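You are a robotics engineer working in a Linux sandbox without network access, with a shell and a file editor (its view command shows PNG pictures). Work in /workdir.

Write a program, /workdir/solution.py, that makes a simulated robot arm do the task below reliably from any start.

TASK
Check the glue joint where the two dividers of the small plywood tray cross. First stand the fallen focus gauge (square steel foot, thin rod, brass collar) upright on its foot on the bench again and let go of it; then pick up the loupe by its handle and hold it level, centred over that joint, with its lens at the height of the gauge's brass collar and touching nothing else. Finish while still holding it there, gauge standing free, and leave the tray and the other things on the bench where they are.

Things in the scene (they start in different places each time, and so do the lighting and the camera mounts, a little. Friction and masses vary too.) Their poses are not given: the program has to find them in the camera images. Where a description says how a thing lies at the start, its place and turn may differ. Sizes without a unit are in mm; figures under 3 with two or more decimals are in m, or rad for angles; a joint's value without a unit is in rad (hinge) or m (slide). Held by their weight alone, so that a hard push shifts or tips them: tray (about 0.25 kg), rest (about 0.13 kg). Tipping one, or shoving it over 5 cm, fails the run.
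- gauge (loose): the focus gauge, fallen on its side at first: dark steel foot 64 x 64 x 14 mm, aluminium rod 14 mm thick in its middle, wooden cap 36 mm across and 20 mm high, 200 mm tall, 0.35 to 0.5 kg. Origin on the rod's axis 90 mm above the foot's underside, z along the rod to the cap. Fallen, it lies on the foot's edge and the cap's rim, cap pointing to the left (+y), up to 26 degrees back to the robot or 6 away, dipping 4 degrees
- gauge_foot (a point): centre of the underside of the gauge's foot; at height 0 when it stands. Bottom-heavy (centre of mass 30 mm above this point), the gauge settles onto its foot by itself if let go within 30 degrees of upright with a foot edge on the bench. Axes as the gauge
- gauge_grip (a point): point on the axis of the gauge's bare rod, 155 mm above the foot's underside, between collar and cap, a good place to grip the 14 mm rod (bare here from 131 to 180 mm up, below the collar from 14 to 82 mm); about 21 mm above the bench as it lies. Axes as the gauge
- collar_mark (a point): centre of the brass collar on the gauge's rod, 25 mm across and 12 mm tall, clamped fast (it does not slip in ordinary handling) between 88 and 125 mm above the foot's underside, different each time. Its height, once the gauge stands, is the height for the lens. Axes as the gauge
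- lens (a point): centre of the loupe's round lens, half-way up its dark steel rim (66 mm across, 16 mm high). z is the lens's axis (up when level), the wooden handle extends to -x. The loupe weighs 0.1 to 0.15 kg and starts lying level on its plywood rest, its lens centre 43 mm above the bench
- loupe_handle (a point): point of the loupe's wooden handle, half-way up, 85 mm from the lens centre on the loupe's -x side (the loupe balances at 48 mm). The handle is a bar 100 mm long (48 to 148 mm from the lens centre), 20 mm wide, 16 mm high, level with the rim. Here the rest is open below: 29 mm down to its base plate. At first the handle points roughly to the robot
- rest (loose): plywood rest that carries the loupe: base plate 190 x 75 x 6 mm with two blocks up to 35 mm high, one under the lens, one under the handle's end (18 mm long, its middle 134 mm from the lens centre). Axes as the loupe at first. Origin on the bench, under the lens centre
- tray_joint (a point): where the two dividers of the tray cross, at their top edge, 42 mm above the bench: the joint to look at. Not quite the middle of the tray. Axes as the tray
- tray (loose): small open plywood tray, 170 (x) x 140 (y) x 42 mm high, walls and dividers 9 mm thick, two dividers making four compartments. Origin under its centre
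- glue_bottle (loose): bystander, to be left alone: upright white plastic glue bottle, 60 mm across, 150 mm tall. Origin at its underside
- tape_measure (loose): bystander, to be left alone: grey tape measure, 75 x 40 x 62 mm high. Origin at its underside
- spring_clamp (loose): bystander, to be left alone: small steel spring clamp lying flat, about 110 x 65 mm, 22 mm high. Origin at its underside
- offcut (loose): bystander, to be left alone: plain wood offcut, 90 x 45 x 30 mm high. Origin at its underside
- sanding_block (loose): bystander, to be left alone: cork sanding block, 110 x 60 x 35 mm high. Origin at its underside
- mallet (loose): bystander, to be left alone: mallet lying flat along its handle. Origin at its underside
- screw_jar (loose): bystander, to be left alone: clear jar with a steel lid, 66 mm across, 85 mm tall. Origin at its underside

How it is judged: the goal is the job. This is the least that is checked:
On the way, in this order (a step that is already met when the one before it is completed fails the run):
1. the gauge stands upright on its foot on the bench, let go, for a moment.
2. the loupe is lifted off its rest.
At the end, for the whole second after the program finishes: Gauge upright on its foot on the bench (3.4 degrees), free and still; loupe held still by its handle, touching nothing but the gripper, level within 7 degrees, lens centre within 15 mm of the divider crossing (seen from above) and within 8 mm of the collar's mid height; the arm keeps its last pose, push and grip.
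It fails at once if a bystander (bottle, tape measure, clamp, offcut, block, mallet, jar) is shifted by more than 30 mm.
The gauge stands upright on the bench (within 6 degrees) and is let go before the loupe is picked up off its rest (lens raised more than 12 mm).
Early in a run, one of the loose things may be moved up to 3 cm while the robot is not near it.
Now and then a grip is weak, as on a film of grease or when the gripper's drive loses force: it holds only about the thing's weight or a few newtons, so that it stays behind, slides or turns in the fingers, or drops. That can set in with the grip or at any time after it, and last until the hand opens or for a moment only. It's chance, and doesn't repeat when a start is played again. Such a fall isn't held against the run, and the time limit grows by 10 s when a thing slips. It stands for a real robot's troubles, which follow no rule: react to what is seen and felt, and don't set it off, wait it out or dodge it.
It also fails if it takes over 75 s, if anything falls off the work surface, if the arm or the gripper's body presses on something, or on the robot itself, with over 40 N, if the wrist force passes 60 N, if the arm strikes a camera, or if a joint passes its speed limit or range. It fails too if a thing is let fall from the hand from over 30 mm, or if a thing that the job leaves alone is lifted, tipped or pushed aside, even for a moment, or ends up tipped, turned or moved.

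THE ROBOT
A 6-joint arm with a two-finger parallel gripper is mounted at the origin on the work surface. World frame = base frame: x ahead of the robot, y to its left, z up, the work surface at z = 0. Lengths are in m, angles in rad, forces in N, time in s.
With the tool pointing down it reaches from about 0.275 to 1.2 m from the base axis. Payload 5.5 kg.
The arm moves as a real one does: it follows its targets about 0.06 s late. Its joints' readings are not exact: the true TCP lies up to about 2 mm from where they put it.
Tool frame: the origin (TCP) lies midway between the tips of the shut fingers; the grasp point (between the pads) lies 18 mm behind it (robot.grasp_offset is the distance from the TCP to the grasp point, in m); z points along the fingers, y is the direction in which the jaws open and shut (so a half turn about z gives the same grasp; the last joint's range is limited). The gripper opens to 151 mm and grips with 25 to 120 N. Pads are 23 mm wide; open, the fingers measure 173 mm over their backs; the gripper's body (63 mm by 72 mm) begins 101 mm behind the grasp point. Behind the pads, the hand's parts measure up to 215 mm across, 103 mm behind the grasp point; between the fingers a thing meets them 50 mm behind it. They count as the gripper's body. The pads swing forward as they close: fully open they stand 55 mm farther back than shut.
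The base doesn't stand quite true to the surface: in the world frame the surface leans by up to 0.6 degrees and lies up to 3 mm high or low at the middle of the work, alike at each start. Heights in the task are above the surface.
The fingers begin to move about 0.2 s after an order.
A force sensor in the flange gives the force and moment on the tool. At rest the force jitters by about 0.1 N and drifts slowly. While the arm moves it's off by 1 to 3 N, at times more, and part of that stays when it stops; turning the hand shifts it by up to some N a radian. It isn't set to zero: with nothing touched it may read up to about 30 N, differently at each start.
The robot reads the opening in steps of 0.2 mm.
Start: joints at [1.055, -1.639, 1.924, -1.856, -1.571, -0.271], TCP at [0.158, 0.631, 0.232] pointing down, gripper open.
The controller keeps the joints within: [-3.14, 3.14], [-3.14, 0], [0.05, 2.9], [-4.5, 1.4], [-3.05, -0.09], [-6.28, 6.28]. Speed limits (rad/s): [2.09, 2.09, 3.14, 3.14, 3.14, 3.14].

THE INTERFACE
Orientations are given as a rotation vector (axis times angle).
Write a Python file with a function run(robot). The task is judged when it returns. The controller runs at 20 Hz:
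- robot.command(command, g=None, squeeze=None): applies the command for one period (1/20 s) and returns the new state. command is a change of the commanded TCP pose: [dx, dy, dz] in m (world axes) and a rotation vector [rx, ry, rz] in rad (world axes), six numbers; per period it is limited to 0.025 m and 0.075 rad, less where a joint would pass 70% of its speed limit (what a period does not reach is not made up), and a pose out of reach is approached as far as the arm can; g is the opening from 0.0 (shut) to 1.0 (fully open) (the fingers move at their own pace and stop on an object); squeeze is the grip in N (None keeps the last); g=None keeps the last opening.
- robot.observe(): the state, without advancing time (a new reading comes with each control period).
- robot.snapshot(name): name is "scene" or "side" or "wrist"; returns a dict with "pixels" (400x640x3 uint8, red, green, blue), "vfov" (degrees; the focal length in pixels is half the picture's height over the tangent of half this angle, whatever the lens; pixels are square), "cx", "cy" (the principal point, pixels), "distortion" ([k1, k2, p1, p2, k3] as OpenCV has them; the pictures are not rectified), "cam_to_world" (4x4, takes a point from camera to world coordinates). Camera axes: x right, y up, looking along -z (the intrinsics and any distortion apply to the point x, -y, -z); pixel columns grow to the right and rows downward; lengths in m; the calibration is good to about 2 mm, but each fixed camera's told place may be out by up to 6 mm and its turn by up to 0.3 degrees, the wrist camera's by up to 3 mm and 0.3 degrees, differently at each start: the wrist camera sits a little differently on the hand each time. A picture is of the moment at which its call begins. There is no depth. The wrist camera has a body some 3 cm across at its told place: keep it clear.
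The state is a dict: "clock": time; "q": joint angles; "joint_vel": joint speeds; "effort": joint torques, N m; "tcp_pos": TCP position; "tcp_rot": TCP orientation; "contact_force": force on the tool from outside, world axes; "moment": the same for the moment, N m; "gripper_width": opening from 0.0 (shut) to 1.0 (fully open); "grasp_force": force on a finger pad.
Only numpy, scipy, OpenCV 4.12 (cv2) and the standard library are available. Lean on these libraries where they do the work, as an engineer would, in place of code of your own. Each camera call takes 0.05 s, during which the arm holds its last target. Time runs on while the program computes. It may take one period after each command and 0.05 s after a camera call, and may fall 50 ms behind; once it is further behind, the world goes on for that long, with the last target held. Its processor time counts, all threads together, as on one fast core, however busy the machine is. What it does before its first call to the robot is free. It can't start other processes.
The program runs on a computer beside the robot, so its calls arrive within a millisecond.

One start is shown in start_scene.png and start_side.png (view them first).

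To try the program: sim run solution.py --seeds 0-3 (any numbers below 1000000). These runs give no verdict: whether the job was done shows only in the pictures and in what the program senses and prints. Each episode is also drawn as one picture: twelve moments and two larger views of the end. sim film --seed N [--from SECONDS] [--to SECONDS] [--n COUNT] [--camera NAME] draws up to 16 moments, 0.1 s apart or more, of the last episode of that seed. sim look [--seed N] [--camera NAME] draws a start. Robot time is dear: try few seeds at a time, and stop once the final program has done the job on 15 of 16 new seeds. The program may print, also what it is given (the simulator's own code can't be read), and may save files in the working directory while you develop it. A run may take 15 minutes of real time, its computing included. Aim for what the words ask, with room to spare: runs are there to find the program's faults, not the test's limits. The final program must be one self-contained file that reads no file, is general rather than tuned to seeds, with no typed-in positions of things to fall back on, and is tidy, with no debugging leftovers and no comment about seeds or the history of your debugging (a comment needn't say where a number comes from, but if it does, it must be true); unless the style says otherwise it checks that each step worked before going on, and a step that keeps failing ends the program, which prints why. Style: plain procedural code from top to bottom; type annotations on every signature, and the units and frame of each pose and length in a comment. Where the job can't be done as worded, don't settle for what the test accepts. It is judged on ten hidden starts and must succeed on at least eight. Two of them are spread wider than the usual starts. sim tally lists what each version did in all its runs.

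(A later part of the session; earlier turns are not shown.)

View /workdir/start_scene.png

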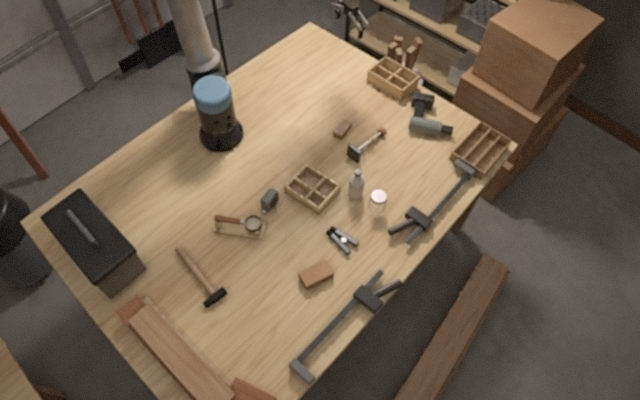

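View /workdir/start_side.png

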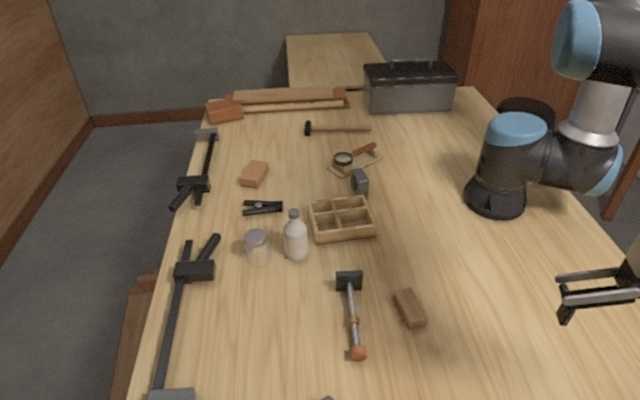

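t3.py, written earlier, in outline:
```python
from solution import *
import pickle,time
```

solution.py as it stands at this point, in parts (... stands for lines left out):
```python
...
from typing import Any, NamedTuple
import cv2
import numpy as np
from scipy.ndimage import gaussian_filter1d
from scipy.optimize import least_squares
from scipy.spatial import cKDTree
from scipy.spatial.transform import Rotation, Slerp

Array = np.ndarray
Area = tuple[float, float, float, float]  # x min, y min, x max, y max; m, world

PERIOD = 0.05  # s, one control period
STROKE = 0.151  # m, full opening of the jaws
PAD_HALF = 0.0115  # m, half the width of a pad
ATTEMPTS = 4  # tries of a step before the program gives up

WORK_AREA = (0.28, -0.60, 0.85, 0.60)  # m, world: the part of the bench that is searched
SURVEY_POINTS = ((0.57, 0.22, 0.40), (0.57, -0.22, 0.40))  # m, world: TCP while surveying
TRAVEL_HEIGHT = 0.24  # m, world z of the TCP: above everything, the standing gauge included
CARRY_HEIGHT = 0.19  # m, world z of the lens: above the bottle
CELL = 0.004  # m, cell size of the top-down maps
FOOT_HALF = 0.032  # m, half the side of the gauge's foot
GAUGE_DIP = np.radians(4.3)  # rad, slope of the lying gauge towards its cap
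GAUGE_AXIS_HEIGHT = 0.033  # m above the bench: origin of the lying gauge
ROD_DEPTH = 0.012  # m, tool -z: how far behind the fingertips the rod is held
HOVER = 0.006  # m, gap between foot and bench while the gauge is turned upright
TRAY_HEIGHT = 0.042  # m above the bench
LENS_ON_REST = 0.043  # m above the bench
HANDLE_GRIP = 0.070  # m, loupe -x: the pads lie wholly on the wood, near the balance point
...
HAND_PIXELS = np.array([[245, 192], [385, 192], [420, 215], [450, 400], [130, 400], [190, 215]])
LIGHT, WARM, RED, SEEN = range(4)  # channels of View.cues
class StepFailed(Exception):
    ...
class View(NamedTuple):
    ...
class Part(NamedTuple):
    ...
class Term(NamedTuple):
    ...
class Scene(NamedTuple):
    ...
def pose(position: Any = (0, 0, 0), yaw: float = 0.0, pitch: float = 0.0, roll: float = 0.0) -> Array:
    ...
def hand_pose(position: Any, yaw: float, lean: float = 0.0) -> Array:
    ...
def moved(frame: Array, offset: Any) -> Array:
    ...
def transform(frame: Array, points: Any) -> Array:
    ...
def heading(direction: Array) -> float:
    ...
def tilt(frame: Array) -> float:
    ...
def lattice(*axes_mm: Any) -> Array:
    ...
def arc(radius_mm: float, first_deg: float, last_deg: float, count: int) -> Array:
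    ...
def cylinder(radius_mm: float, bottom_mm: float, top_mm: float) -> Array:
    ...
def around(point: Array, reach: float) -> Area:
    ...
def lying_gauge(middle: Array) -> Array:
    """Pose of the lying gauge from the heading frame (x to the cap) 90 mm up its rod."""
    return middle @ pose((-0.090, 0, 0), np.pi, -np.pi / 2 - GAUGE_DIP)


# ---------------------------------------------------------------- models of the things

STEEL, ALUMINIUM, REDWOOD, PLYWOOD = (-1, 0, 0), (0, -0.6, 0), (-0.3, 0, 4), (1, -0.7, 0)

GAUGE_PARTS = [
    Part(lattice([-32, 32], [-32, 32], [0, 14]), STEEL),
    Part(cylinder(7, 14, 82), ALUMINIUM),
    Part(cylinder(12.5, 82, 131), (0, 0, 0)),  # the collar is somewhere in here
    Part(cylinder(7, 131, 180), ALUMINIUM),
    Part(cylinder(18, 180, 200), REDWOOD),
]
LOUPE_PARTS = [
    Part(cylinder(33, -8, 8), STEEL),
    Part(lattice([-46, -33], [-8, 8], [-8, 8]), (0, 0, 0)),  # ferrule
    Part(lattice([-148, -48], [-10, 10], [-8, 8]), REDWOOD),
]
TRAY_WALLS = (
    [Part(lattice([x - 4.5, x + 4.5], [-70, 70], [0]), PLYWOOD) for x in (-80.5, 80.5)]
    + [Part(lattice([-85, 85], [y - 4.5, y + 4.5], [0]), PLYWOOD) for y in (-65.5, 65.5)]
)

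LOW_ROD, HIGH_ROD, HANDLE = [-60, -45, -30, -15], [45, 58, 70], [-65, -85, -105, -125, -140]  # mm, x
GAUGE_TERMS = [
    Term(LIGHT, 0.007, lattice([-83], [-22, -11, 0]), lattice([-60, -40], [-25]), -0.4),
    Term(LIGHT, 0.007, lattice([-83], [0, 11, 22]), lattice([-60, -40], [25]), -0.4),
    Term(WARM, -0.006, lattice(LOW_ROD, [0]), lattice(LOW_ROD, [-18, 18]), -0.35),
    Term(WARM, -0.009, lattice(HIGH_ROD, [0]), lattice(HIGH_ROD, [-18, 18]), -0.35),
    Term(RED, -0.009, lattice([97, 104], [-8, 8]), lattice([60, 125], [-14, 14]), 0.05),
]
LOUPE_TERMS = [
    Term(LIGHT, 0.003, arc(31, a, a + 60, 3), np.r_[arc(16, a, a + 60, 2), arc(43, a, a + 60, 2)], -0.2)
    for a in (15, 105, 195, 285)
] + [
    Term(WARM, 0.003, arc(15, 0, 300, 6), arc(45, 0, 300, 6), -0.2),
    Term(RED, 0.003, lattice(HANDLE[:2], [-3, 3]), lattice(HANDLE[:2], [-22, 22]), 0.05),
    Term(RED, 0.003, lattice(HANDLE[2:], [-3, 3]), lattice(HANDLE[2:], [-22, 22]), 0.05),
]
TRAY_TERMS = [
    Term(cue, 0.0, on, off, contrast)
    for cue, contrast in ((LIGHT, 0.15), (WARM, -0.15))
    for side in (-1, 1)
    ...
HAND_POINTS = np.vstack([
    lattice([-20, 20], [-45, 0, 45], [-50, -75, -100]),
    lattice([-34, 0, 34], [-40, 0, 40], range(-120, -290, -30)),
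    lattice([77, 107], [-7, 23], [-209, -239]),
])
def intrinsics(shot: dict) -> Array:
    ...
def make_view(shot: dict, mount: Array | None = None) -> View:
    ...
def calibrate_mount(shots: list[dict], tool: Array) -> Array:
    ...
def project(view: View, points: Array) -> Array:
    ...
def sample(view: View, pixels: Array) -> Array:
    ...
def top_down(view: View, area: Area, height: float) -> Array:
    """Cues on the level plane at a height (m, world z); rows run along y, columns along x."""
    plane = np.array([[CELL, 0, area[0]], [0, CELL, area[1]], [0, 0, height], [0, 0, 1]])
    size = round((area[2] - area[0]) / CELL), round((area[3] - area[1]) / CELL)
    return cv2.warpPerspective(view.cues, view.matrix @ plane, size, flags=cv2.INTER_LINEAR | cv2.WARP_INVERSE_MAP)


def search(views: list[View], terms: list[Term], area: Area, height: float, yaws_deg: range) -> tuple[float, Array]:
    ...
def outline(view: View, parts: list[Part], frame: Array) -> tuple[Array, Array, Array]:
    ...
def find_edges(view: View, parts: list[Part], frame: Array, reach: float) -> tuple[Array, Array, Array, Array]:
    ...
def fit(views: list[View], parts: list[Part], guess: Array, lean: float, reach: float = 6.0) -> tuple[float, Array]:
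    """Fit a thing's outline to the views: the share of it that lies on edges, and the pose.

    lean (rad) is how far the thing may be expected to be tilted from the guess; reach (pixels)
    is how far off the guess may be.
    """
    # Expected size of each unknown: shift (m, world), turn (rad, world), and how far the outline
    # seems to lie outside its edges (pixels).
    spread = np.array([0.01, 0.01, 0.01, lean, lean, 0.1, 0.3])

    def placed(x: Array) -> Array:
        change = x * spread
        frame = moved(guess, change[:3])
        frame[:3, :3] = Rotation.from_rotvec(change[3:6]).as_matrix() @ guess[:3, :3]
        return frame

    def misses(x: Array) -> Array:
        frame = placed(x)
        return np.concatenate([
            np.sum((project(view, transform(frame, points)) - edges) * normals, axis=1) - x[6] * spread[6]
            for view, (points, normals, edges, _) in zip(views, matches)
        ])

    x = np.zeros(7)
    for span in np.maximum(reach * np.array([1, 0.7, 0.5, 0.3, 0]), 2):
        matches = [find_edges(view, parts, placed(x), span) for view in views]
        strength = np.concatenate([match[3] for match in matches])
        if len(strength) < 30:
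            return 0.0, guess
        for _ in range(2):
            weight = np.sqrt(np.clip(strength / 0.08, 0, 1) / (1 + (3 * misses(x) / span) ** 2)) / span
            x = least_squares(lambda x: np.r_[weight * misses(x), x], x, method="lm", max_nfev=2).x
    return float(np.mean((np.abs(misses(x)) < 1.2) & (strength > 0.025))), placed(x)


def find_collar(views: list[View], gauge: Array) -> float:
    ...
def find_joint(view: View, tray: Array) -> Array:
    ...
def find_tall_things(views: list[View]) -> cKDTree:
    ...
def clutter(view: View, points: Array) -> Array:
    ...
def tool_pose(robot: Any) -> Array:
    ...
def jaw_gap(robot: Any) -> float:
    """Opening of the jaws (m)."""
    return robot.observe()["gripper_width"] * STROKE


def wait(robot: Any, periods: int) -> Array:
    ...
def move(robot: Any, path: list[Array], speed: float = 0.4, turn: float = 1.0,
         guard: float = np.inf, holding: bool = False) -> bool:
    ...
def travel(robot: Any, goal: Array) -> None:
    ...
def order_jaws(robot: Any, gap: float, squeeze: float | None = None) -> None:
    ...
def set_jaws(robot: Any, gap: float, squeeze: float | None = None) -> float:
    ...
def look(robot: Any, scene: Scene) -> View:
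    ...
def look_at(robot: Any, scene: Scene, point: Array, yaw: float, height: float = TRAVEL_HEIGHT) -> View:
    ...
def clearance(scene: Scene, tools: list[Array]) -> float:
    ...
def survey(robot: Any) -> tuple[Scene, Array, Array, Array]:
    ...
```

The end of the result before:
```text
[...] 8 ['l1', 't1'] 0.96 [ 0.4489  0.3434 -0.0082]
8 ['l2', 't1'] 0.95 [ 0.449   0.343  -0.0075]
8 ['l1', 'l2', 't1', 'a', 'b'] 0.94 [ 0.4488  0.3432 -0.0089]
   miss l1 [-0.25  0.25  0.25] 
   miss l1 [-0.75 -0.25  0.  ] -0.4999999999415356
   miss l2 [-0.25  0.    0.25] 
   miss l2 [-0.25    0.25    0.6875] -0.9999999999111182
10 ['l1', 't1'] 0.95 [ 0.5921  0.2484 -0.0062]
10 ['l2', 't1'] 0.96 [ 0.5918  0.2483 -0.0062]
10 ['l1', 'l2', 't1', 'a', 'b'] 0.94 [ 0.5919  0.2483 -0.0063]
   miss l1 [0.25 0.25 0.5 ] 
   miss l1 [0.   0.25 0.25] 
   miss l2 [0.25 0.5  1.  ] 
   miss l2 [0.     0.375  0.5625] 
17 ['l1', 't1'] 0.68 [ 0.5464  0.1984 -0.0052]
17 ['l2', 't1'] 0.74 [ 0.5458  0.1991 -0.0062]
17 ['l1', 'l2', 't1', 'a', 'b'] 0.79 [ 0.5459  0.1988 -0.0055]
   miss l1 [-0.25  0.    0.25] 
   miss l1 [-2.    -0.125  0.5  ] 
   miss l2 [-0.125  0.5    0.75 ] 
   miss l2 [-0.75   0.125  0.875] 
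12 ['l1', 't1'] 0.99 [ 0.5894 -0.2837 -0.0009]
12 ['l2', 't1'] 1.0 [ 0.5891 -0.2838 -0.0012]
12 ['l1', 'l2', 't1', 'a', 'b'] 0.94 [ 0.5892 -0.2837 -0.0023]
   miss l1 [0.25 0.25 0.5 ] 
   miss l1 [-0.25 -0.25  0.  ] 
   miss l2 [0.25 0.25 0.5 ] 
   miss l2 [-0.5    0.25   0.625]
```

```bash
cd /workdir; cat > t5.py <<'E'
from t3 import *
import solution as S
for look in ((-.3,0,4),(-.1,0,5),(0,0,6)):
  P=[Part(cylinder(32.8,-8,8),STEEL),LOUPE_PARTS[1],Part(LOUPE_PARTS[2].corners,look)]
  for s in (8,10,17,12):
    d=pickle.load(open(f'data/c{s}.pkl','rb'))
    m=calibrate_mount([d[k]['wrist'] for k in 'ab'],d['b']['tcp'])
    V={k:make_view(d[k]['wrist'],m) for k in ('a','b','l1','l2','t1')}
    T=search([V['l1']],LOUPE_TERMS,around(np.array(d['coarse'][1][1:3]),.05),LENS_ON_REST,range(-84,85,3))[1]
    o=''
    for ks in (['l1'],['l2'],['l1','t1']):
        q,F=fit([V[k] for k in ks],P,T,.01);o+=' | %.2f %s %.1f'%(q,F[:3,3]-(0,0,.043),np.degrees(heading(F[:,0])))
    print(s,T[:2,3],round(np.degrees(heading(T[:,0]))),o)
    if s==17: c=V['l2'].cues[40:260,200:420];cv2.imwrite('m.png',cv2.resize(np.clip(np.hstack([c[...,0]*200,c[...,1]*120,c[...,2]*800])+128,0,255).astype(np.uint8),None,fx=2,fy=2))
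E
python3 t5.py
```

View /workdir/m.png

```text
8 [0.45  0.342] 9  | 0.94 [ 0.4485  0.3427 -0.0069] 7.7 | 0.95 [ 0.4489  0.3426 -0.0059] 8.0 | 0.94 [ 0.449   0.3433 -0.0081] 8.1
10 [0.598 0.246] -21  | 0.97 [ 0.592   0.2482 -0.006 ] -25.3 | 0.95 [ 0.5919  0.2483 -0.0076] -25.1 | 0.96 [ 0.5921  0.2483 -0.0059] -25.2
17 [0.55 0.19] -21  | 0.84 [0.5477 0.1973 0.0017] -20.2 | 0.46 [0.5516 0.1925 0.0034] -23.4 | 0.69 [ 0.548   0.1977 -0.0034] -20.4
12 [ 0.594 -0.282] -42  | 0.99 [ 0.5893 -0.2834 -0.0033] -44.0 | 0.99 [ 0.5891 -0.2835 -0.0029] -43.8 | 0.99 [ 0.5894 -0.2838 -0.0007] -44.2
8 [0.45  0.342] 9  | 0.96 [ 0.4485  0.3427 -0.007 ] 7.8 | 0.99 [ 0.4489  0.3426 -0.0061] 8.0 | 0.97 [ 0.449   0.3433 -0.0081] 8.1
10 [0.598 0.246] -21  | 0.97 [ 0.592   0.2482 -0.0059] -25.3 | 0.95 [ 0.5919  0.2483 -0.0076] -25.2 | 0.96 [ 0.5921  0.2483 -0.0059] -25.2
17 [0.55 0.19] -21  | 0.87 [0.5476 0.1973 0.0013] -20.2 | 0.45 [0.5515 0.1927 0.0038] -23.2 | 0.70 [ 0.5481  0.1976 -0.0031] -20.4
12 [ 0.594 -0.282] -42  | 0.99 [ 0.5893 -0.2834 -0.003 ] -43.9 | 0.99 [ 0.5891 -0.2835 -0.0028] -43.7 | 0.98 [ 0.5894 -0.2838 -0.0007] -44.1
8 [0.45  0.342] 9  | 0.96 [ 0.4486  0.3427 -0.0074] 7.8 | 0.99 [ 0.4489  0.3426 -0.0063] 8.0 | 0.98 [ 0.449   0.3433 -0.0081] 8.1
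10 [0.598 0.246] -21  | 0.97 [ 0.592   0.2482 -0.0058] -25.3 | 0.95 [ 0.5919  0.2482 -0.0076] -25.2 | 0.95 [ 0.5921  0.2483 -0.0059] -25.2
17 [0.55 0.19] -21  | 0.88 [0.5474 0.1974 0.001 ] -20.1 | 0.47 [0.5516 0.1927 0.0037] -23.2 | 0.71 [ 0.5481  0.1975 -0.0031] -20.3
12 [ 0.594 -0.282] -42  | 0.99 [ 0.5893 -0.2835 -0.0029] -43.9 | 0.99 [ 0.5891 -0.2836 -0.0028] -43.7 | 0.97 [ 0.5894 -0.2838 -0.0007] -44.1
```

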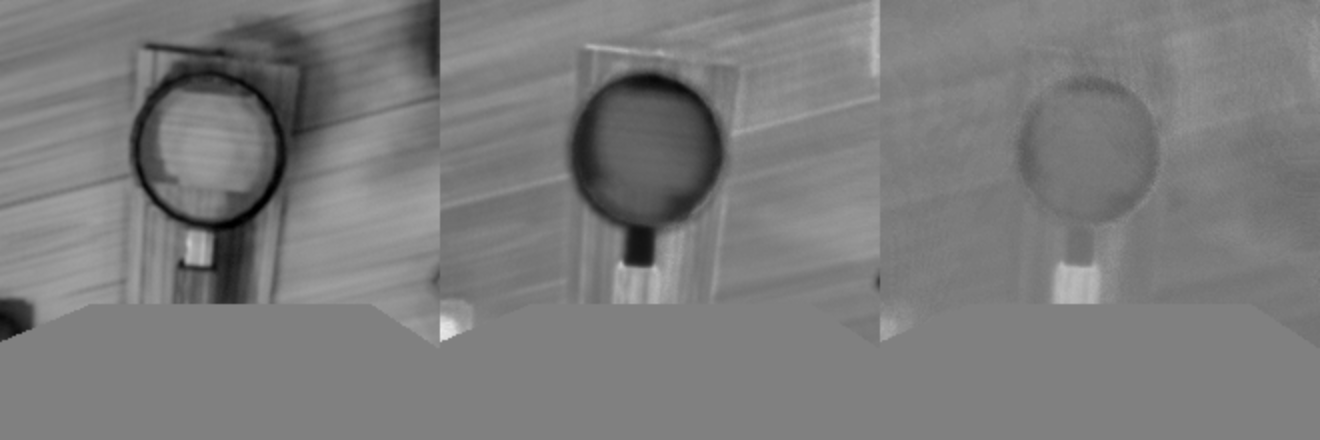

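```bash
cd /workdir; python3 - <<'E'
s=open('solution.py').read()
s=s.replace('''STEEL, ALUMINIUM, REDWOOD, PLYWOOD = (-1, 0, 0), (0, -0.6, 0), (-0.3, 0, 4), (1, -0.7, 0)''','''STEEL, RIM, ALUMINIUM = (-1, 0, 0), (-0.7, -0.6, 0), (0, -0.6, 0)
REDWOOD, PLYWOOD = (-0.1, 0, 5), (1, -0.7, 0)''')
s=s.replace("Part(cylinder(33, -8, 8), STEEL)","Part(cylinder(33, -8, 8), RIM)")
s=s.replace('''    Term(LIGHT, 0.003, arc(31, a, a + 60, 3), np.r_[arc(16, a, a + 60, 2), arc(43, a, a + 60, 2)], -0.2)
    for a in (15, 105, 195, 285)
] + [
    Term(WARM, 0.003, arc(15, 0, 300, 6), arc(45, 0, 300, 6), -0.2),
''','''    Term(LIGHT, 0.003, arc(31, a, a + 60, 3), np.r_[arc(16, a, a + 60, 2), arc(43, a, a + 60, 2)], -0.2)
    for a in (15, 105, 195, 285)
] + [
    Term(WARM, 0.003, arc(26, a, a + 90, 4), arc(41, a, a + 90, 4), -0.3) for a in (-45, 65, 205)
] + [
''')
s=s.replace('''    plane = np.array([[CELL, 0, area[0]], [0, CELL, area[1]], [0, 0, height], [0, 0, 1]])
    size = round((area[2] - area[0]) / CELL), round((area[3] - area[1]) / CELL)
    return cv2.warpPerspective(view.cues, view.matrix @ plane, size, flags=cv2.INTER_LINEAR | cv2.WARP_INVERSE_MAP)
''','''    plane = np.array([[CELL / 2, 0, area[0] - CELL / 4], [0, CELL / 2, area[1] - CELL / 4], [0, 0, height], [0, 0, 1]])
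    size = 2 * round((area[2] - area[0]) / CELL), 2 * round((area[3] - area[1]) / CELL)
    fine = cv2.warpPerspective(view.cues, view.matrix @ plane, size, flags=cv2.INTER_LINEAR | cv2.WARP_INVERSE_MAP)
    return cv2.resize(fine, None, fx=0.5, fy=0.5, interpolation=cv2.INTER_AREA)
''')
s=s.replace("[1, 0.7, 0.5, 0.3, 0]","[1, 1, 0.7, 0.5, 0.3, 0]")
s+='''

# ---------------------------------------------------------------- the gauge

def locate_gauge(robot: Any, scene: Scene, rough: Array) -> tuple[Array, View] | None:
    """Pose of the lying gauge near a rough heading frame, and the view from above it; None if not seen."""
    for _ in range(3):
        view = look_at(robot, scene, transform(rough, (0.01, 0, 0)), heading(-rough[:, 0]))
        score, middle = search([view], GAUGE_TERMS, around(rough[:3, 3], 0.1), GAUGE_AXIS_HEIGHT, range(15, 166, 3))
        quality, gauge = fit([view], GAUGE_PARTS, lying_gauge(middle), lean=0.003)
        centred = np.linalg.norm(transform(middle, (0.09, 0, 0)) - transform(rough, (0.09, 0, 0))) < 0.04
        if quality > 0.7 and centred:
            return gauge, view
        if score < 0.4:
            break
        rough = middle
    return None


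def choose_stand(view: View, gauge: Array) -> Array:
    """Place (m, world) for the foot's centre, reached from where it lies over bare bench only."""
    ground = pose(gauge[:3, 3] - (0, 0, GAUGE_AXIS_HEIGHT), heading(gauge[:, 2]))  # x towards the cap
    cells = lattice(range(-80, 161, 4), range(-80, 81, 4), [0]).reshape(61, 41, 3)  # m, ground frame
    covered = np.zeros(view.cues.shape[:2], np.uint8)
    for part in GAUGE_PARTS:
        pixels = project(view, transform(gauge, part.corners))
        cv2.fillConvexPoly(covered, cv2.convexHull(np.rint(pixels).astype(np.int32)), 1)
    cues = view.cues.copy()
    cues[cv2.dilate(covered, np.ones((7, 7))) > 0] = (0, 0, 0, 1)
    things = clutter(view._replace(cues=cues), transform(ground, cells + (0, 0, 0.015)))

    def cost(place: Array) -> float:
        swept = np.zeros(things.shape, bool)
        for share in np.linspace(0, 1, 6):
            half = np.array([0.007 + share * (FOOT_HALF - 0.007), FOOT_HALF]) + share * 0.012
            swept |= np.all(np.abs(cells[..., :2] - (1 - share) * np.array([0.007, 0]) - share * place) <= half, axis=-1)
        return things[swept].sum() + 200 * np.linalg.norm(place - (0.05, 0))

    return transform(ground, np.r_[min(lattice(range(-30, 101, 10), range(-30, 31, 10)), key=cost), 0])


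def gauge_grasp(gauge: Array, collar: float, lean: float) -> Array:
    """Tool pose on the bare rod between collar (m, gauge z) and cap, leaning over the cap by lean (rad)."""
    slant = lean + GAUGE_DIP
    lowest = collar + 0.006 + ROD_DEPTH * np.sin(slant) + PAD_HALF * np.cos(slant)  # m, gauge z
    highest = 0.180 - (PAD_HALF + 0.017 * np.sin(slant)) / np.cos(slant)
    grip = max((lowest + highest) / 2, highest - 0.007)
    return hand_pose(transform(gauge, (0, 0, grip)), heading(-gauge[:, 2]), lean) @ pose((0, 0, ROD_DEPTH))


def raising_path(gauge: Array, grasp: Array, stand: Array) -> list[Array]:
    """Tool poses that turn the gauge upright about its foot's lower edge, just clear of the bench, to over stand."""
    yaw = heading(gauge[:, 2])
    edge = pose((-FOOT_HALF, 0, 0))  # gauge frame
    first = (gauge @ edge)[:3, 3]
    last = transform(pose(stand, yaw), (FOOT_HALF, 0, 0))
    in_hand = np.linalg.inv(gauge @ edge) @ grasp
    path = []
    for angle in np.linspace(-GAUGE_DIP, np.pi / 2, 20)[1:]:
        place = first + (last - first) * np.sin(max(angle, 0)) + (0, 0, HOVER * min(1, (angle + GAUGE_DIP) / 0.4))
        path.append(pose(place, yaw + np.pi, angle - np.pi / 2) @ in_hand)
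    return path


def choose_lean(scene: Scene, gauge: Array, collar: float, stand: Array) -> float:
    """Lean of the hand (rad) that keeps it clear of the tall bystanders, from grasp to retreat."""
    def merit(lean: float) -> float:
        grasp = gauge_grasp(gauge, collar, lean)
        path = [grasp] + raising_path(gauge, grasp, stand)[1::2]
        return min(clearance(scene, path), 0.03) - 0.02 * abs(lean - np.radians(30))

    return max(np.radians([15, 20, 25, 30, 35, 38]), key=merit)


def gauge_stands(robot: Any, scene: Scene, expected: Array) -> Array | None:
    """Pose of the gauge if the wrist camera sees it standing near the expected pose, else None."""
    view = look(robot, scene)
    shifts = lattice([0, -12, 12, -24, 24], [0], [0])  # m, gauge frame: it may have rocked along x
    for shift in shifts:
        quality, gauge = fit([view], GAUGE_PARTS, expected @ pose(shift), lean=0.02, reach=10)
        if quality > 0.65 and tilt(gauge) < np.radians(3):
            return gauge
    return None


def stand_gauge(robot: Any, scene: Scene, rough: Array) -> tuple[Array, float, float]:
    """Stand the gauge up: its place (m, world), the collar's height on it (m), the bench's z there (m)."""
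    opening = 0.028  # m
    for _ in range(ATTEMPTS):
        order_jaws(robot, opening)
        found = locate_gauge(robot, scene, rough)
        if found is None:
            raise StepFailed("the fallen gauge is not to be seen")
        gauge, overhead = found
        rough = pose(transform(gauge, (0, 0, 0.09)), heading(gauge[:, 2]))
        collar = find_collar([overhead], gauge)
        stand = choose_stand(overhead, gauge)
        lean = choose_lean(scene, gauge, collar, stand)

        # A second view from just above the grasp gives the depth.
        above = moved(gauge_grasp(gauge, collar, lean), (0, 0, 0.09)) @ pose((0, 0, -0.03))
        move(robot, [moved(above, (0, 0, 0.06)), above])
        views = [overhead, look(robot, scene)]
        quality, gauge = fit(views, GAUGE_PARTS, gauge, lean=0.003)
        if quality < 0.7:
            print("the two views of the gauge disagree; looking again")
            continue
        collar = find_collar(views, gauge)
        stand[2] = gauge[2, 3] - GAUGE_AXIS_HEIGHT
        grasp = gauge_grasp(gauge, collar, lean)
        move(robot, [grasp @ pose((0, 0, -0.045))], speed=0.2)
        if not move(robot, [grasp], speed=0.04, guard=7) and np.abs(tool_pose(robot) - grasp).max() > 0.006:
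            print("the fingers met something on the way down to the rod")
            opening = 0.021
            move(robot, [above], speed=0.15)
            continue
        gap = set_jaws(robot, 0.0, squeeze=100)
        if not 0.009 < gap < 0.018:
            print(f"the jaws shut on {gap * 1000:.0f} mm, not on the rod")
            set_jaws(robot, max(opening, gap + 0.008))
            move(robot, [above], speed=0.15)
            continue

        path = raising_path(gauge, tool_pose(robot), stand)
        raised = move(robot, path, speed=0.15, turn=0.6, guard=30, holding=True)
        if raised:
            move(robot, [moved(path[-1], (0, 0, -HOVER - 0.005))], speed=0.01, guard=6)
        else:
            print("lost the gauge while raising it")
        set_jaws(robot, 0.058)
        clear = tool_pose(robot) @ pose((0, 0, -0.06))
        move(robot, [clear, moved(clear, (0, 0, 0.04))], speed=0.2)
        upright = pose(stand, heading(-gauge[:, 2]))
        standing = gauge_stands(robot, scene, upright)
        if standing is not None:
            return standing[:3, 3], collar, stand[2]
        print("the gauge does not stand")
    raise StepFailed("the gauge could not be stood up")


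# ---------------------------------------------------------------- the tray and the loupe

def locate_joint(robot: Any, scene: Scene, rough: Array) -> Array:
    """Crossing of the dividers (m, world) of the tray near a rough pose."""
    for _ in range(ATTEMPTS):
        view = look_at(robot, scene, rough[:3, 3], 0.0)
        rough = search([view], TRAY_TERMS, around(rough[:3, 3], 0.06), TRAY_HEIGHT, range(-90, 90, 3))[1]
        quality, tray = fit([view], TRAY_WALLS, rough, lean=0.003)
        if quality > 0.65:
            return transform(tray, find_joint(view, tray))
    raise StepFailed("the tray is not to be seen")


def locate_loupe(robot: Any, scene: Scene, rough: Array, on_rest: bool) -> Array | None:
    """Pose of the loupe, on its rest or wherever it fell near a rough pose; None if it is not seen."""
    yaw = heading(rough[:, 0])
    middle = transform(rough, (-0.05, 0, 0))
    first = look_at(robot, scene, middle + transform(pose(yaw=yaw), (0, 0.0, 0)), yaw, TRAVEL_HEIGHT if on_rest else 0.36)
    heights = [LENS_ON_REST] if on_rest else [0.008, 0.045]
    area = around(rough[:3, 3], 0.08 if on_rest else 0.25)
    found = [search([first], LOUPE_TERMS, area, height, range(-180, 180, 5)) for height in heights]
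    quality, loupe = max((fit([first], LOUPE_PARTS, frame, lean=0.01) for _, frame in found), key=lambda f: f[0])
    if quality < 0.5:
        return None

    # Two closer views, from either side, give its height and tilt.
    yaw = heading(loupe[:, 0])
    views = [look_at(robot, scene, transform(loupe, (-0.05, side, 0)), yaw) for side in (-0.08, 0.08)]
    quality, loupe = fit(views, LOUPE_PARTS, loupe, lean=0.005 if on_rest else 0.1, reach=9)
    return loupe if quality > 0.7 else None


def loupe_in_hand(robot: Any, scene: Scene, expected: Array) -> tuple[float, Array]:
    """Quality of fit and pose (tool frame) of the held loupe near an expected pose (tool frame)."""
    tool = tool_pose(robot)
    quality, loupe = fit([look(robot, scene)], LOUPE_PARTS, tool @ expected, lean=0.005)
    return quality, np.linalg.inv(tool) @ loupe


def still_held(robot: Any, scene: Scene, reference: Array) -> bool:
    """Whether the loupe sits in the hand as it did in the reference pose (tool frame)."""
    quality, now = loupe_in_hand(robot, scene, reference)
    return jaw_gap(robot) > 0.015 and quality > 0.6 and np.linalg.norm((now - reference)[:3, 3]) < 0.005


def holding_pose(scene: Scene, lens: Array, held: Array, gauge_place: Array) -> Array:
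    """Tool pose that has the loupe (held: tool frame) level at lens (m, world), clear of the tall things."""
    def merit(yaw: float) -> float:
        loupe = pose(lens, yaw)
        handle = transform(loupe, lattice(range(-150, -40, 20), [0], [0]))
        tool = loupe @ np.linalg.inv(held)
        points = np.vstack([handle, transform(tool, HAND_POINTS)])
        from_gauge = np.linalg.norm((points - gauge_place)[points[:, 2] < 0.22, :2], axis=1).min() - 0.02
        return min(from_gauge, scene.tall.query(points)[0].min(), 0.05) - 0.01 * abs(yaw)

    return pose(lens, max(np.radians(range(-60, 61, 15)), key=merit)) @ np.linalg.inv(held)


def choose_lay_down(robot: Any, scene: Scene, gauge_place: Array) -> Array:
    """Heading frame (world, at z = 0) of a bare patch of bench near the hand, for the loupe's grip point."""
    here = tool_pose(robot)[:3, 3]
    patch = lattice(range(-110, 161, 10), range(-60, 61, 10), [10])  # m, heading frame
    frames = [pose((x, y, 0), yaw) for x, y in lattice(range(340, 741, 25), range(-500, 501, 25))
              for yaw in np.radians([-70, -35, 0, 35, 70])]
    points = np.array([transform(frame, patch) for frame in frames])
    things = np.min([clutter(view, points) for view in scene.views], axis=0)
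    from_gauge = np.linalg.norm((points - gauge_place)[..., :2], axis=-1).min(axis=1)
    cost = things.sum(axis=1) + 1000 * (from_gauge < 0.09) + 8 * np.linalg.norm((points.mean(axis=1) - here)[:, :2], axis=1)
    return frames[int(np.argmin(cost))]


def lay_down(robot: Any, scene: Scene, gauge_place: Array, bench: float) -> Array:
    """Lay a loupe that has turned in the fingers on the bench (at z = bench, m); returns its rough pose."""
    patch = moved(choose_lay_down(robot, scene, gauge_place), (0, 0, bench))
    yaw = heading(patch[:, 0])
    start, end = (hand_pose(transform(patch, point), yaw) for point in ((0.05, 0, 0.13), (0, 0, 0.004)))
    before = tool_pose(robot)
    over = [moved(frame, (0, 0, TRAVEL_HEIGHT - frame[2, 3])) for frame in (before, start)]
    if not move(robot, over + [start], speed=0.3, holding=True):
        return tool_pose(robot) @ pose((HANDLE_GRIP, 0, 0), roll=np.pi)
    # With a light grip, the lens meets the bench first and turns level as the hand sinks and draws back.
    order_jaws(robot, 0.0, squeeze=25)
    move(robot, [end], speed=0.06, guard=18)
    return patch @ pose((HANDLE_GRIP, 0, 0))


def pick_loupe(robot: Any, loupe: Array, on_rest: bool) -> bool:
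    """Close the jaws on the loupe's handle; False if they are not on it."""
    depth = 0.014 if on_rest else 0.003  # m, fingertips below the middle of the handle
    grasp = loupe @ pose((-HANDLE_GRIP, 0, -depth), roll=np.pi)
    move(robot, [moved(grasp, (0, 0, 0.16)), grasp @ pose((0, 0, -0.035))], speed=0.3)
    move(robot, [grasp], speed=0.04, guard=6)
    if np.abs(tool_pose(robot) - grasp).max() > depth + 0.004:
        return False
    return 0.016 < set_jaws(robot, 0.0, squeeze=70) < 0.025


def hold_loupe(robot: Any, scene: Scene, rough: Array, tray: Array, gauge_place: Array,
               collar: float, gauge_bench: float) -> None:
    """Pick the loupe up and hold it over the tray's joint at the collar's height (m above the bench)."""
    benches = [gauge_bench]  # m, world z of the bench, as seen at the gauge, the tray and the rest
    on_rest = True
    for _ in range(ATTEMPTS):
        order_jaws(robot, 0.036)
        joint = locate_joint(robot, scene, tray)
        benches[1:2] = [joint[2] - TRAY_HEIGHT]
        loupe = locate_loupe(robot, scene, rough, on_rest)
        if loupe is None:
            print("the loupe is not where it was expected")
            on_rest = False
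            continue
        rough = loupe
        if on_rest:
            benches[2:] = [loupe[2, 3] - LENS_ON_REST]
        bench = float(np.mean(benches))

        if pick_loupe(robot, loupe, on_rest):
            grasp = tool_pose(robot)
            held = np.linalg.inv(grasp) @ loupe
            reference = loupe_in_hand(robot, scene, held)[1]
            held[:2, 3] = reference[:2, 3]
            move(robot, [moved(grasp, (0, 0, 0.02))], speed=0.08)
            if still_held(robot, scene, reference):
                goal = holding_pose(scene, np.r_[joint[:2], bench + collar], held, gauge_place)
                over = [moved(frame, (0, 0, CARRY_HEIGHT - (frame @ held)[2, 3])) for frame in (grasp, goal)]
                if all(move(robot, [stop], speed=0.25, guard=15, holding=True) and still_held(robot, scene, reference)
                       for stop in over + [goal]):
                    wait(robot, 8)
                    if still_held(robot, scene, reference):
                        return
                print("the loupe slipped")
                rough = tool_pose(robot) @ held
                if jaw_gap(robot) > 0.007:
                    rough = lay_down(robot, scene, gauge_place, bench)
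            else:
                print("the loupe did not come up with the hand")
                move(robot, [grasp], speed=0.04, guard=6)
        else:
            print("the jaws are not on the handle")
        set_jaws(robot, 0.040)
        on_rest = False
    raise StepFailed("the loupe could not be held over the joint")


def run(robot: Any) -> None:
    """Do the job, or print why it could not be done."""
    try:
        scene, gauge, loupe, tray = survey(robot)
        gauge_place, collar, bench = stand_gauge(robot, scene, gauge)
        print(f"the gauge stands; its collar is {collar * 1000:.0f} mm up")
        hold_loupe(robot, scene, loupe, tray, gauge_place, collar, bench)
        print("holding the loupe over the joint")
    except StepFailed as failure:
        print(f"giving up: {failure}")
'''
open('solution.py','w').write(s)
E
cat > dbg.py <<'E'

# ======== dev harness
import pickle as _pk
np.set_printoptions(precision=4,suppress=True,linewidth=200)
_LOG={'shots':[],'states':[],'fits':[]}
class _R:
    def __init__(s,r): s.r=r
    def observe(s): return s.r.observe()
    def command(s,*a,**k):
        st=s.r.command(*a,**k);_LOG['states'].append(st);return st
    def snapshot(s,n):
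        d=s.r.snapshot(n);_LOG['shots'].append((n,s.r.observe(),d));return d
_rob=[None]
def _short(r):
    if isinstance(r,np.ndarray) and r.shape==(4,4): return 'p%s x%s z%s'%(r[:3,3],r[:3,0].round(2),r[:3,2].round(3))
    if isinstance(r,View): return 'view'
    if isinstance(r,tuple): return ' '.join(_short(x) for x in r)
    if isinstance(r,float): return '%.4f'%r
    return str(r)
def _wrap(n):
    f=globals()[n]
    def g(*a,**k):
        r=f(*a,**k)
        if n!='move' or not r: print('  %.1f %s -> %s'%(_rob[0].observe()['clock'],n,_short(r)))
        return r
    globals()[n]=g
for _n in _TRACE: _wrap(_n)
_run=run
def run(robot):
    r=_R(robot);_rob[0]=r
    try:
        _run(r)
        print('end t=%.1f'%r.observe()['clock'])
        if _PROBE: _probe(r)
    finally:
        _pk.dump(_LOG,open('data/r_%.5f.pkl'%_LOG['shots'][0][2]['cam_to_world'][0][3],'wb'))
def _probe(r):
    r.snapshot('side');r.snapshot('wrist')
    T=tool_pose(r);move(r,[moved(T,(0,0,-0.025))],speed=.1);f=wait(r,5)
    for i in range(150):
        s=r.command([0,0,-.0005,0,0,0])
        if s['contact_force'][2]-f[2]>2: break
    print('PROBE lens height above bench %.1f mm'%(1000*(T[2,3]-s['tcp_pos'][2])+50))
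    move(r,[T],speed=.1)
E
cat > go.sh <<'E'
#!/bin/bash
# go.sh PROBE TRACE seeds...
P=$1; T=$2; shift; shift
{ cat solution.py; echo "_PROBE=$P; _TRACE='$T'.split()"; cat ${EXTRA:-/dev/null}; cat dbg.py; } > dev.py
for s in "$@"; do sim run dev.py --seeds $s | grep -v "^1 run"; mv data/r_*.pkl data/run$s.pkl; done
E
chmod +x go.sh
sed -i "s/for look in.*/for look in ((-.1,0,5),):/; s/P=\[Part.*/P=LOUPE_PARTS/" t5.py; python3 t5.py
./go.sh 1 "calibrate_mount search fit find_collar find_joint choose_stand choose_lean set_jaws move loupe_in_hand holding_pose" 10
```

```text
8 [0.45  0.342] 9  | 0.96 [ 0.448   0.3429 -0.0081] 7.8 | 0.97 [ 0.4485  0.3428 -0.0076] 8.0 | 0.96 [ 0.4484  0.3434 -0.0089] 8.2
10 [0.598 0.246] -24  | 1.00 [ 0.5917  0.2484 -0.0059] -25.4 | 1.00 [ 0.5913  0.2486 -0.0089] -25.2 | 0.93 [ 0.5918  0.2485 -0.0061] -25.2
17 [0.55  0.194] -24  | 0.97 [ 0.5452  0.1987 -0.0049] -20.1 | 0.97 [ 0.5451  0.1996 -0.0082] -20.0 | 0.85 [ 0.5457  0.1986 -0.0049] -20.8
12 [ 0.594 -0.282] -42  | 1.00 [ 0.5896 -0.2834 -0.0061] -43.8 | 1.00 [ 0.5891 -0.2834 -0.0064] -43.7 | 0.87 [ 0.5898 -0.284   0.001 ] -44.3
seed 10: ran (46.14 s, 1.04 s of it while the program computed)
  peaks (forces smoothed over 0.04 s; joint_speed as a share of its limit): {'wrist_N': 13.37, 'joint_speed': 0.38}
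  printed:
      3.7 calibrate_mount -> [ 0.0026 -0.0023  0.    ]
      4.0 search -> 0.7489 p[ 0.52  -0.248  0.033] x[-0.28  0.96  0.  ] z[0. 0. 1.]
      4.0 search -> 0.7785 p[0.596 0.248 0.043] x[ 0.91 -0.41 -0.  ] z[ 0. -0.  1.]
      4.1 search -> 0.8951 p[0.6   0.084 0.042] x[0.91 0.42 0.  ] z[0. 0. 1.]
      5.9 search -> 0.8506 p[ 0.512 -0.244  0.033] x[-0.26  0.97  0.  ] z[0. 0. 1.]
      5.9 fit -> 0.9310 p[ 0.5411 -0.3387  0.0334] x[-0.02  0.07  1.  ] z[-0.277  0.958 -0.075]
      5.9 find_collar -> 0.1168
      6.0 choose_stand -> [ 0.5272 -0.2906  0.0004]
      6.0 choose_lean -> 0.5236
      7.3 fit -> 0.9595 p[ 0.5412 -0.339   0.031 ] x[-0.02  0.07  1.  ] z[-0.277  0.958 -0.075]
      7.3 find_collar -> 0.1180
      10.3 set_jaws -> 0.0062
    the jaws shut on 6 mm, not on the rod
      10.8 set_jaws -> 0.0280
      13.5 search -> 0.8490 p[ 0.5122 -0.2444  0.033 ] x[-0.26  0.97  0.  ] z[0. 0. 1.]
      13.5 fit -> 0.9241 p[ 0.5418 -0.3385  0.0332] x[-0.02  0.07  1.  ] z[-0.276  0.958 -0.075]
      13.5 find_collar -> 0.1170
      13.6 choose_stand -> [ 0.528  -0.2905  0.0002]
      13.6 choose_lean -> 0.5236
      14.9 fit -> 0.9516 p[ 0.5419 -0.3388  0.0316] x[-0.02  0.07  1.  ] z[-0.276  0.958 -0.075]
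      14.9 find_collar -> 0.1183
      17.9 set_jaws -> 0.0062
    the jaws shut on 6 mm, not on the rod
      18.4 set_jaws -> 0.0280
      21.1 search -> 0.8470 p[ 0.513  -0.2443  0.033 ] x[-0.26  0.97  0.  ] z[0. 0. 1.]
      21.1 fit -> 0.9310 p[ 0.5426 -0.3388  0.032 ] x[-0.02  0.07  1.  ] z[-0.275  0.958 -0.075]
      21.1 find_collar -> 0.1173
      21.2 choose_stand -> [ 0.5288 -0.2907 -0.001 ]
      21.2 choose_lean -> 0.5236
      22.4 fit -> 0.9597 p[ 0.5425 -0.339   0.0311] x[-0.02  0.07  1.  ] z[-0.275  0.959 -0.075]
      22.4 find_collar -> 0.1183
      25.5 set_jaws -> 0.0062
    the jaws shut on 6 mm, not on the rod
      26.0 set_jaws -> 0.0280
      28.6 search -> 0.8431 p[ 0.5138 -0.2445  0.033 ] x[-0.26  0.97  0.  ] z[0. 0. 1.]
      28.6 fit -> 0.9172 p[ 0.5433 -0.3388  0.0325] x[-0.02  0.07  1.  ] z[-0.274  0.959 -0.075]
      28.6 find_collar -> 0.1170
      28.7 choose_stand -> [ 0.5295 -0.2907 -0.0005]
      28.7 choose_lean -> 0.5236
      30.0 fit -> 0.9516 p[ 0.5432 -0.339   0.0314] x[-0.02  0.07  1.  ] z[-0.273  0.959 -0.075]
      30.0 find_collar -> 0.1183
      33.0 set_jaws -> 0.0062
    the jaws shut on 6 mm, not on the rod
      33.5 set_jaws -> 0.0280
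    giving up: the gauge could not be stood up
    end t=34.8
    PROBE lens height above bench 149.4 mm
seed 10 drawn, picture: /workdir/pics/film_26_10.png
```

```bash
cd /workdir; python3 - <<'E'
from t3 import *
L=pickle.load(open('data/run10.pkl','rb'))
for s in L['states']:
    if 9.0<s['clock']<10.9: print('%.2f %.1f %.1f'%(s['clock'],s['gripper_width']*151,s['grasp_force']),s['tcp_pos'],s['contact_force'].round(1))
m=np.array([.0026,-.0023,0]);sh=[x[2] for x in L['shots']]
V=[make_view(sh[k],m) for k in (4,5)]
G=lying_gauge(pose((.516,-.252,.033),np.radians(106)));G[:3,3]=(.5412,-.339,.031)
q,G=fit(V,GAUGE_PARTS,G,.003)
cv2.imwrite('m.png',cv2.resize(np.hstack([draw(sh[k],v,GAUGE_PARTS,G) for k,v in zip((4,5),V)]),None,fx=2,fy=2))
print([find_collar([v],G) for v in V])
E
sim film --seed 10 --from 8.5 --to 10.6 --n 4 --camera wrist
```

View /workdir/m.png

```text
9.01 28.0 0.0 [ 0.4991 -0.1931  0.0286] [ 8.5 23.  14.1]
9.06 28.0 0.0 [ 0.4994 -0.1941  0.0269] [ 9.1 21.9 13.4]
9.11 28.0 0.0 [ 0.4996 -0.195   0.0252] [ 8.8 21.9 13.7]
9.16 28.0 0.0 [ 0.5    -0.196   0.0236] [ 8.6 22.5 14. ]
9.21 28.0 0.0 [ 0.5002 -0.1969  0.0218] [ 8.1 22.1 13.1]
9.26 28.0 0.0 [ 0.5005 -0.1978  0.0202] [ 8.3 21.8 13.5]
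9.31 28.0 0.0 [ 0.5007 -0.1987  0.0185] [ 8.3 22.  12.5]
9.36 28.0 0.0 [ 0.501  -0.1997  0.0168] [ 8.6 22.  13.4]
9.41 28.0 0.0 [ 0.5013 -0.2006  0.0151] [ 8.  21.9 13.9]
9.46 28.0 0.0 [ 0.5016 -0.2015  0.0135] [ 8.3 22.1 12.9]
9.51 28.0 0.0 [ 0.5018 -0.2023  0.012 ] [ 8.6 21.8 12.8]
9.56 28.0 0.0 [ 0.502  -0.2029  0.011 ] [ 8.1 22.7 12.4]
9.61 28.0 0.0 [ 0.5021 -0.2033  0.0102] [ 8.4 22.9 12.6]
9.66 28.0 0.0 [ 0.502  -0.2035  0.0098] [ 8.3 22.8 13. ]
9.71 28.0 0.0 [ 0.5021 -0.2036  0.0097] [ 8.  22.7 13.4]
9.76 28.0 0.0 [ 0.5021 -0.2036  0.0097] [ 7.9 22.6 13.5]
9.81 28.0 0.0 [ 0.5022 -0.2036  0.0098] [ 8.2 22.9 13.6]
9.86 28.0 0.0 [ 0.5021 -0.2036  0.0098] [ 8.  22.8 13.6]
9.91 28.0 0.0 [ 0.5022 -0.2036  0.0098] [ 8.3 22.2 13.6]
9.96 28.0 0.0 [ 0.5021 -0.2036  0.0098] [ 7.9 22.9 14. ]
10.01 28.0 0.0 [ 0.5022 -0.2036  0.0098] [ 8.1 22.7 13.9]
10.06 21.7 0.0 [ 0.5021 -0.2036  0.0098] [ 8.1 22.5 13.9]
10.11 13.7 1.9 [ 0.5022 -0.2036  0.0098] [ 5.6 20.5 13.3]
10.16 7.4 79.0 [ 0.5025 -0.2038  0.0102] [ 5.2 28.  30.8]
10.21 6.2 97.2 [ 0.5028 -0.2041  0.0106] [ 8.4 22.4 20.9]
10.26 6.2 97.2 [ 0.5028 -0.2041  0.0106] [ 8.6 22.6 20.9]
10.31 6.2 97.2 [ 0.5028 -0.2041  0.0106] [ 8.3 22.9 20.9]
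10.36 6.2 97.2 [ 0.5029 -0.204   0.0106] [ 8.2 23.  20.8]
10.41 6.2 97.2 [ 0.5028 -0.2041  0.0106] [ 8.6 22.9 21. ]
10.46 6.2 97.2 [ 0.5029 -0.2041  0.0106] [ 8.6 22.8 20.8]
10.51 6.2 97.2 [ 0.5028 -0.204   0.0106] [ 8.1 22.9 21.2]
10.56 12.7 16.1 [ 0.5025 -0.2038  0.0102] [ 8.5 21.1 12.4]
10.61 20.5 0.0 [ 0.5022 -0.2036  0.0099] [ 8.4 22.4 13.4]
10.66 27.4 0.0 [ 0.5022 -0.2036  0.0098] [ 8.6 22.4 13.7]
10.71 28.0 0.0 [ 0.5022 -0.2036  0.0098] [ 8.7 22.2 13.5]
10.76 28.0 0.0 [ 0.5021 -0.2036  0.0098] [ 8.5 22.3 13.7]
10.81 28.0 0.0 [ 0.5022 -0.2035  0.0098] [ 9.  22.4 13.7]
10.86 28.0 0.0 [ 0.5022 -0.2035  0.0098] [ 8.7 22.2 13. ]
[0.11725000000000003, 0.11950000000000005]
picture: /workdir/pics/part_0_10.png
```

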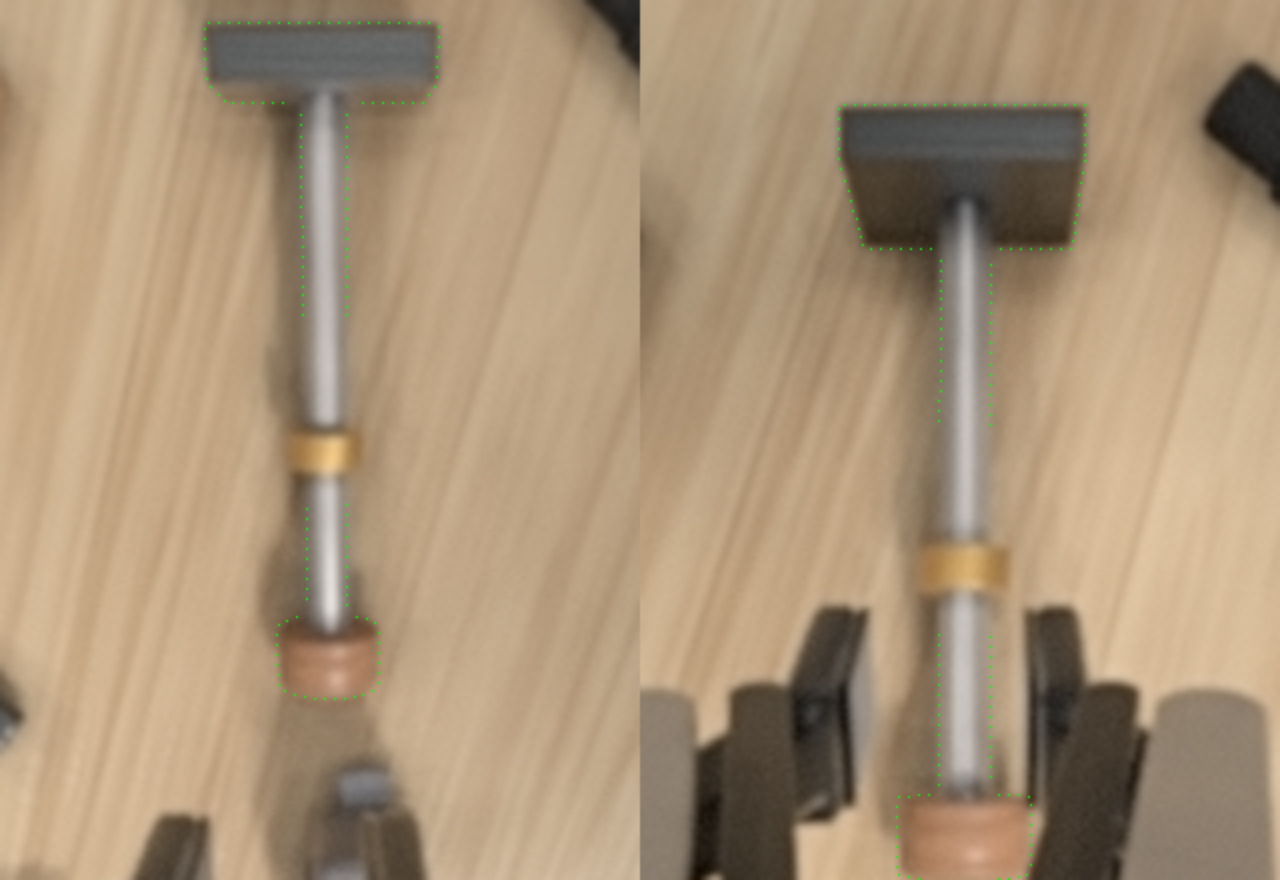

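```bash
cd /workdir; python3 - <<'E'
s=open('solution.py').read()
s=s.replace('''    """Opening of the jaws (m)."""
    return robot.observe()["gripper_width"] * STROKE
''','''    """Gap between the pads (m)."""
    state = robot.observe()
    return state["gripper_width"] * STROKE + state["grasp_force"] * FINGER_FLEX
''')
s=s.replace('''PAD_HALF =''','''FINGER_FLEX = 0.00008  # m/N: the opening reads this much too low under load
PAD_HALF =''',1)
s=s.replace("(-0.7, -0.6, 0)","(-1, -0.25, 0)")
open('solution.py','w').write(s)
E
python3 t5.py
./go.sh 1 "search fit find_collar find_joint choose_stand choose_lean set_jaws move loupe_in_hand holding_pose" 10
```

```text
8 [0.45  0.342] 9  | 0.98 [ 0.4484  0.3429 -0.0078] 7.8 | 0.97 [ 0.4488  0.3427 -0.0069] 8.0 | 0.98 [ 0.4488  0.3434 -0.0083] 8.1
10 [0.598 0.246] -24  | 0.98 [ 0.5919  0.2483 -0.0075] -25.3 | 1.00 [ 0.5914  0.2485 -0.0094] -25.2 | 0.97 [ 0.5921  0.2484 -0.006 ] -25.2
17 [0.55  0.194] -24  | 0.98 [ 0.5457  0.1985 -0.0048] -20.0 | 0.98 [ 0.5455  0.1993 -0.0069] -20.1 | 0.76 [ 0.5461  0.1984 -0.005 ] -20.7
12 [ 0.594 -0.282] -42  | 1.00 [ 0.5893 -0.2834 -0.0049] -43.9 | 1.00 [ 0.589  -0.2834 -0.0047] -43.8 | 0.99 [ 0.5895 -0.2838 -0.0009] -44.1
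seed 10: ran (31.31 s, 0.81 s of it while the program computed)
  peaks (forces smoothed over 0.04 s; joint_speed as a share of its limit): {'wrist_N': 13.31, 'joint_speed': 0.38}
  printed:
      4.0 search -> 0.7489 p[ 0.52  -0.248  0.033] x[-0.28  0.96  0.  ] z[0. 0. 1.]
      4.0 search -> 0.7785 p[0.596 0.248 0.043] x[ 0.91 -0.41 -0.  ] z[ 0. -0.  1.]
      4.1 search -> 0.8951 p[0.6   0.084 0.042] x[0.91 0.42 0.  ] z[0. 0. 1.]
      6.0 search -> 0.8513 p[ 0.512 -0.244  0.033] x[-0.26  0.97  0.  ] z[0. 0. 1.]
      6.0 fit -> 0.9379 p[ 0.5411 -0.3386  0.0335] x[-0.02  0.07  1.  ] z[-0.277  0.958 -0.075]
      6.0 find_collar -> 0.1168
      6.1 choose_stand -> [ 0.5272 -0.2906  0.0005]
      6.1 choose_lean -> 0.5236
      7.4 fit -> 0.9595 p[ 0.5412 -0.339   0.0313] x[-0.02  0.07  1.  ] z[-0.277  0.958 -0.075]
      7.4 find_collar -> 0.1180
      10.3 set_jaws -> 0.0140
      14.7 move -> False
      15.4 set_jaws -> 0.0580
      16.4 fit -> 0.5820 p[ 0.5279 -0.2927 -0.0018] x[ 0.26 -0.96  0.  ] z[-0.017 -0.     1.   ]
      16.5 fit -> 0.4754 p[ 0.5275 -0.2913 -0.0025] x[ 0.27 -0.96  0.01] z[-0.015  0.005  1.   ]
      16.5 fit -> 0.5546 p[ 0.5282 -0.2945 -0.0008] x[ 0.26 -0.97  0.  ] z[-0.018 -0.004  1.   ]
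      16.6 fit -> 0.3761 p[ 0.5211 -0.2697 -0.0028] x[ 0.3  -0.95  0.  ] z[-0.014 -0.004  1.   ]
      16.6 fit -> 0.5487 p[ 0.5292 -0.3002  0.0029] x[ 0.26 -0.97  0.  ] z[-0.018 -0.004  1.   ]
    the gauge does not stand
      18.4 search -> 0.5165 p[ 0.4962 -0.3044  0.033 ] x[0.67 0.74 0.  ] z[0. 0. 1.]
      18.4 fit -> 0.1756 p[ 0.4303 -0.374   0.0353] x[0.05 0.05 1.  ] z[ 0.689  0.72  -0.075]
      20.0 search -> 0.3830 p[ 0.5122 -0.3044  0.033 ] x[0.5  0.87 0.  ] z[0. 0. 1.]
      20.0 fit -> 0.1448 p[ 0.4639 -0.3889  0.037 ] x[0.04 0.07 1.  ] z[ 0.487  0.87  -0.075]
    giving up: the fallen gauge is not to be seen
    end t=20.0
    PROBE lens height above bench 149.4 mm
seed 10 drawn, picture: /workdir/pics/film_27_10.png
```

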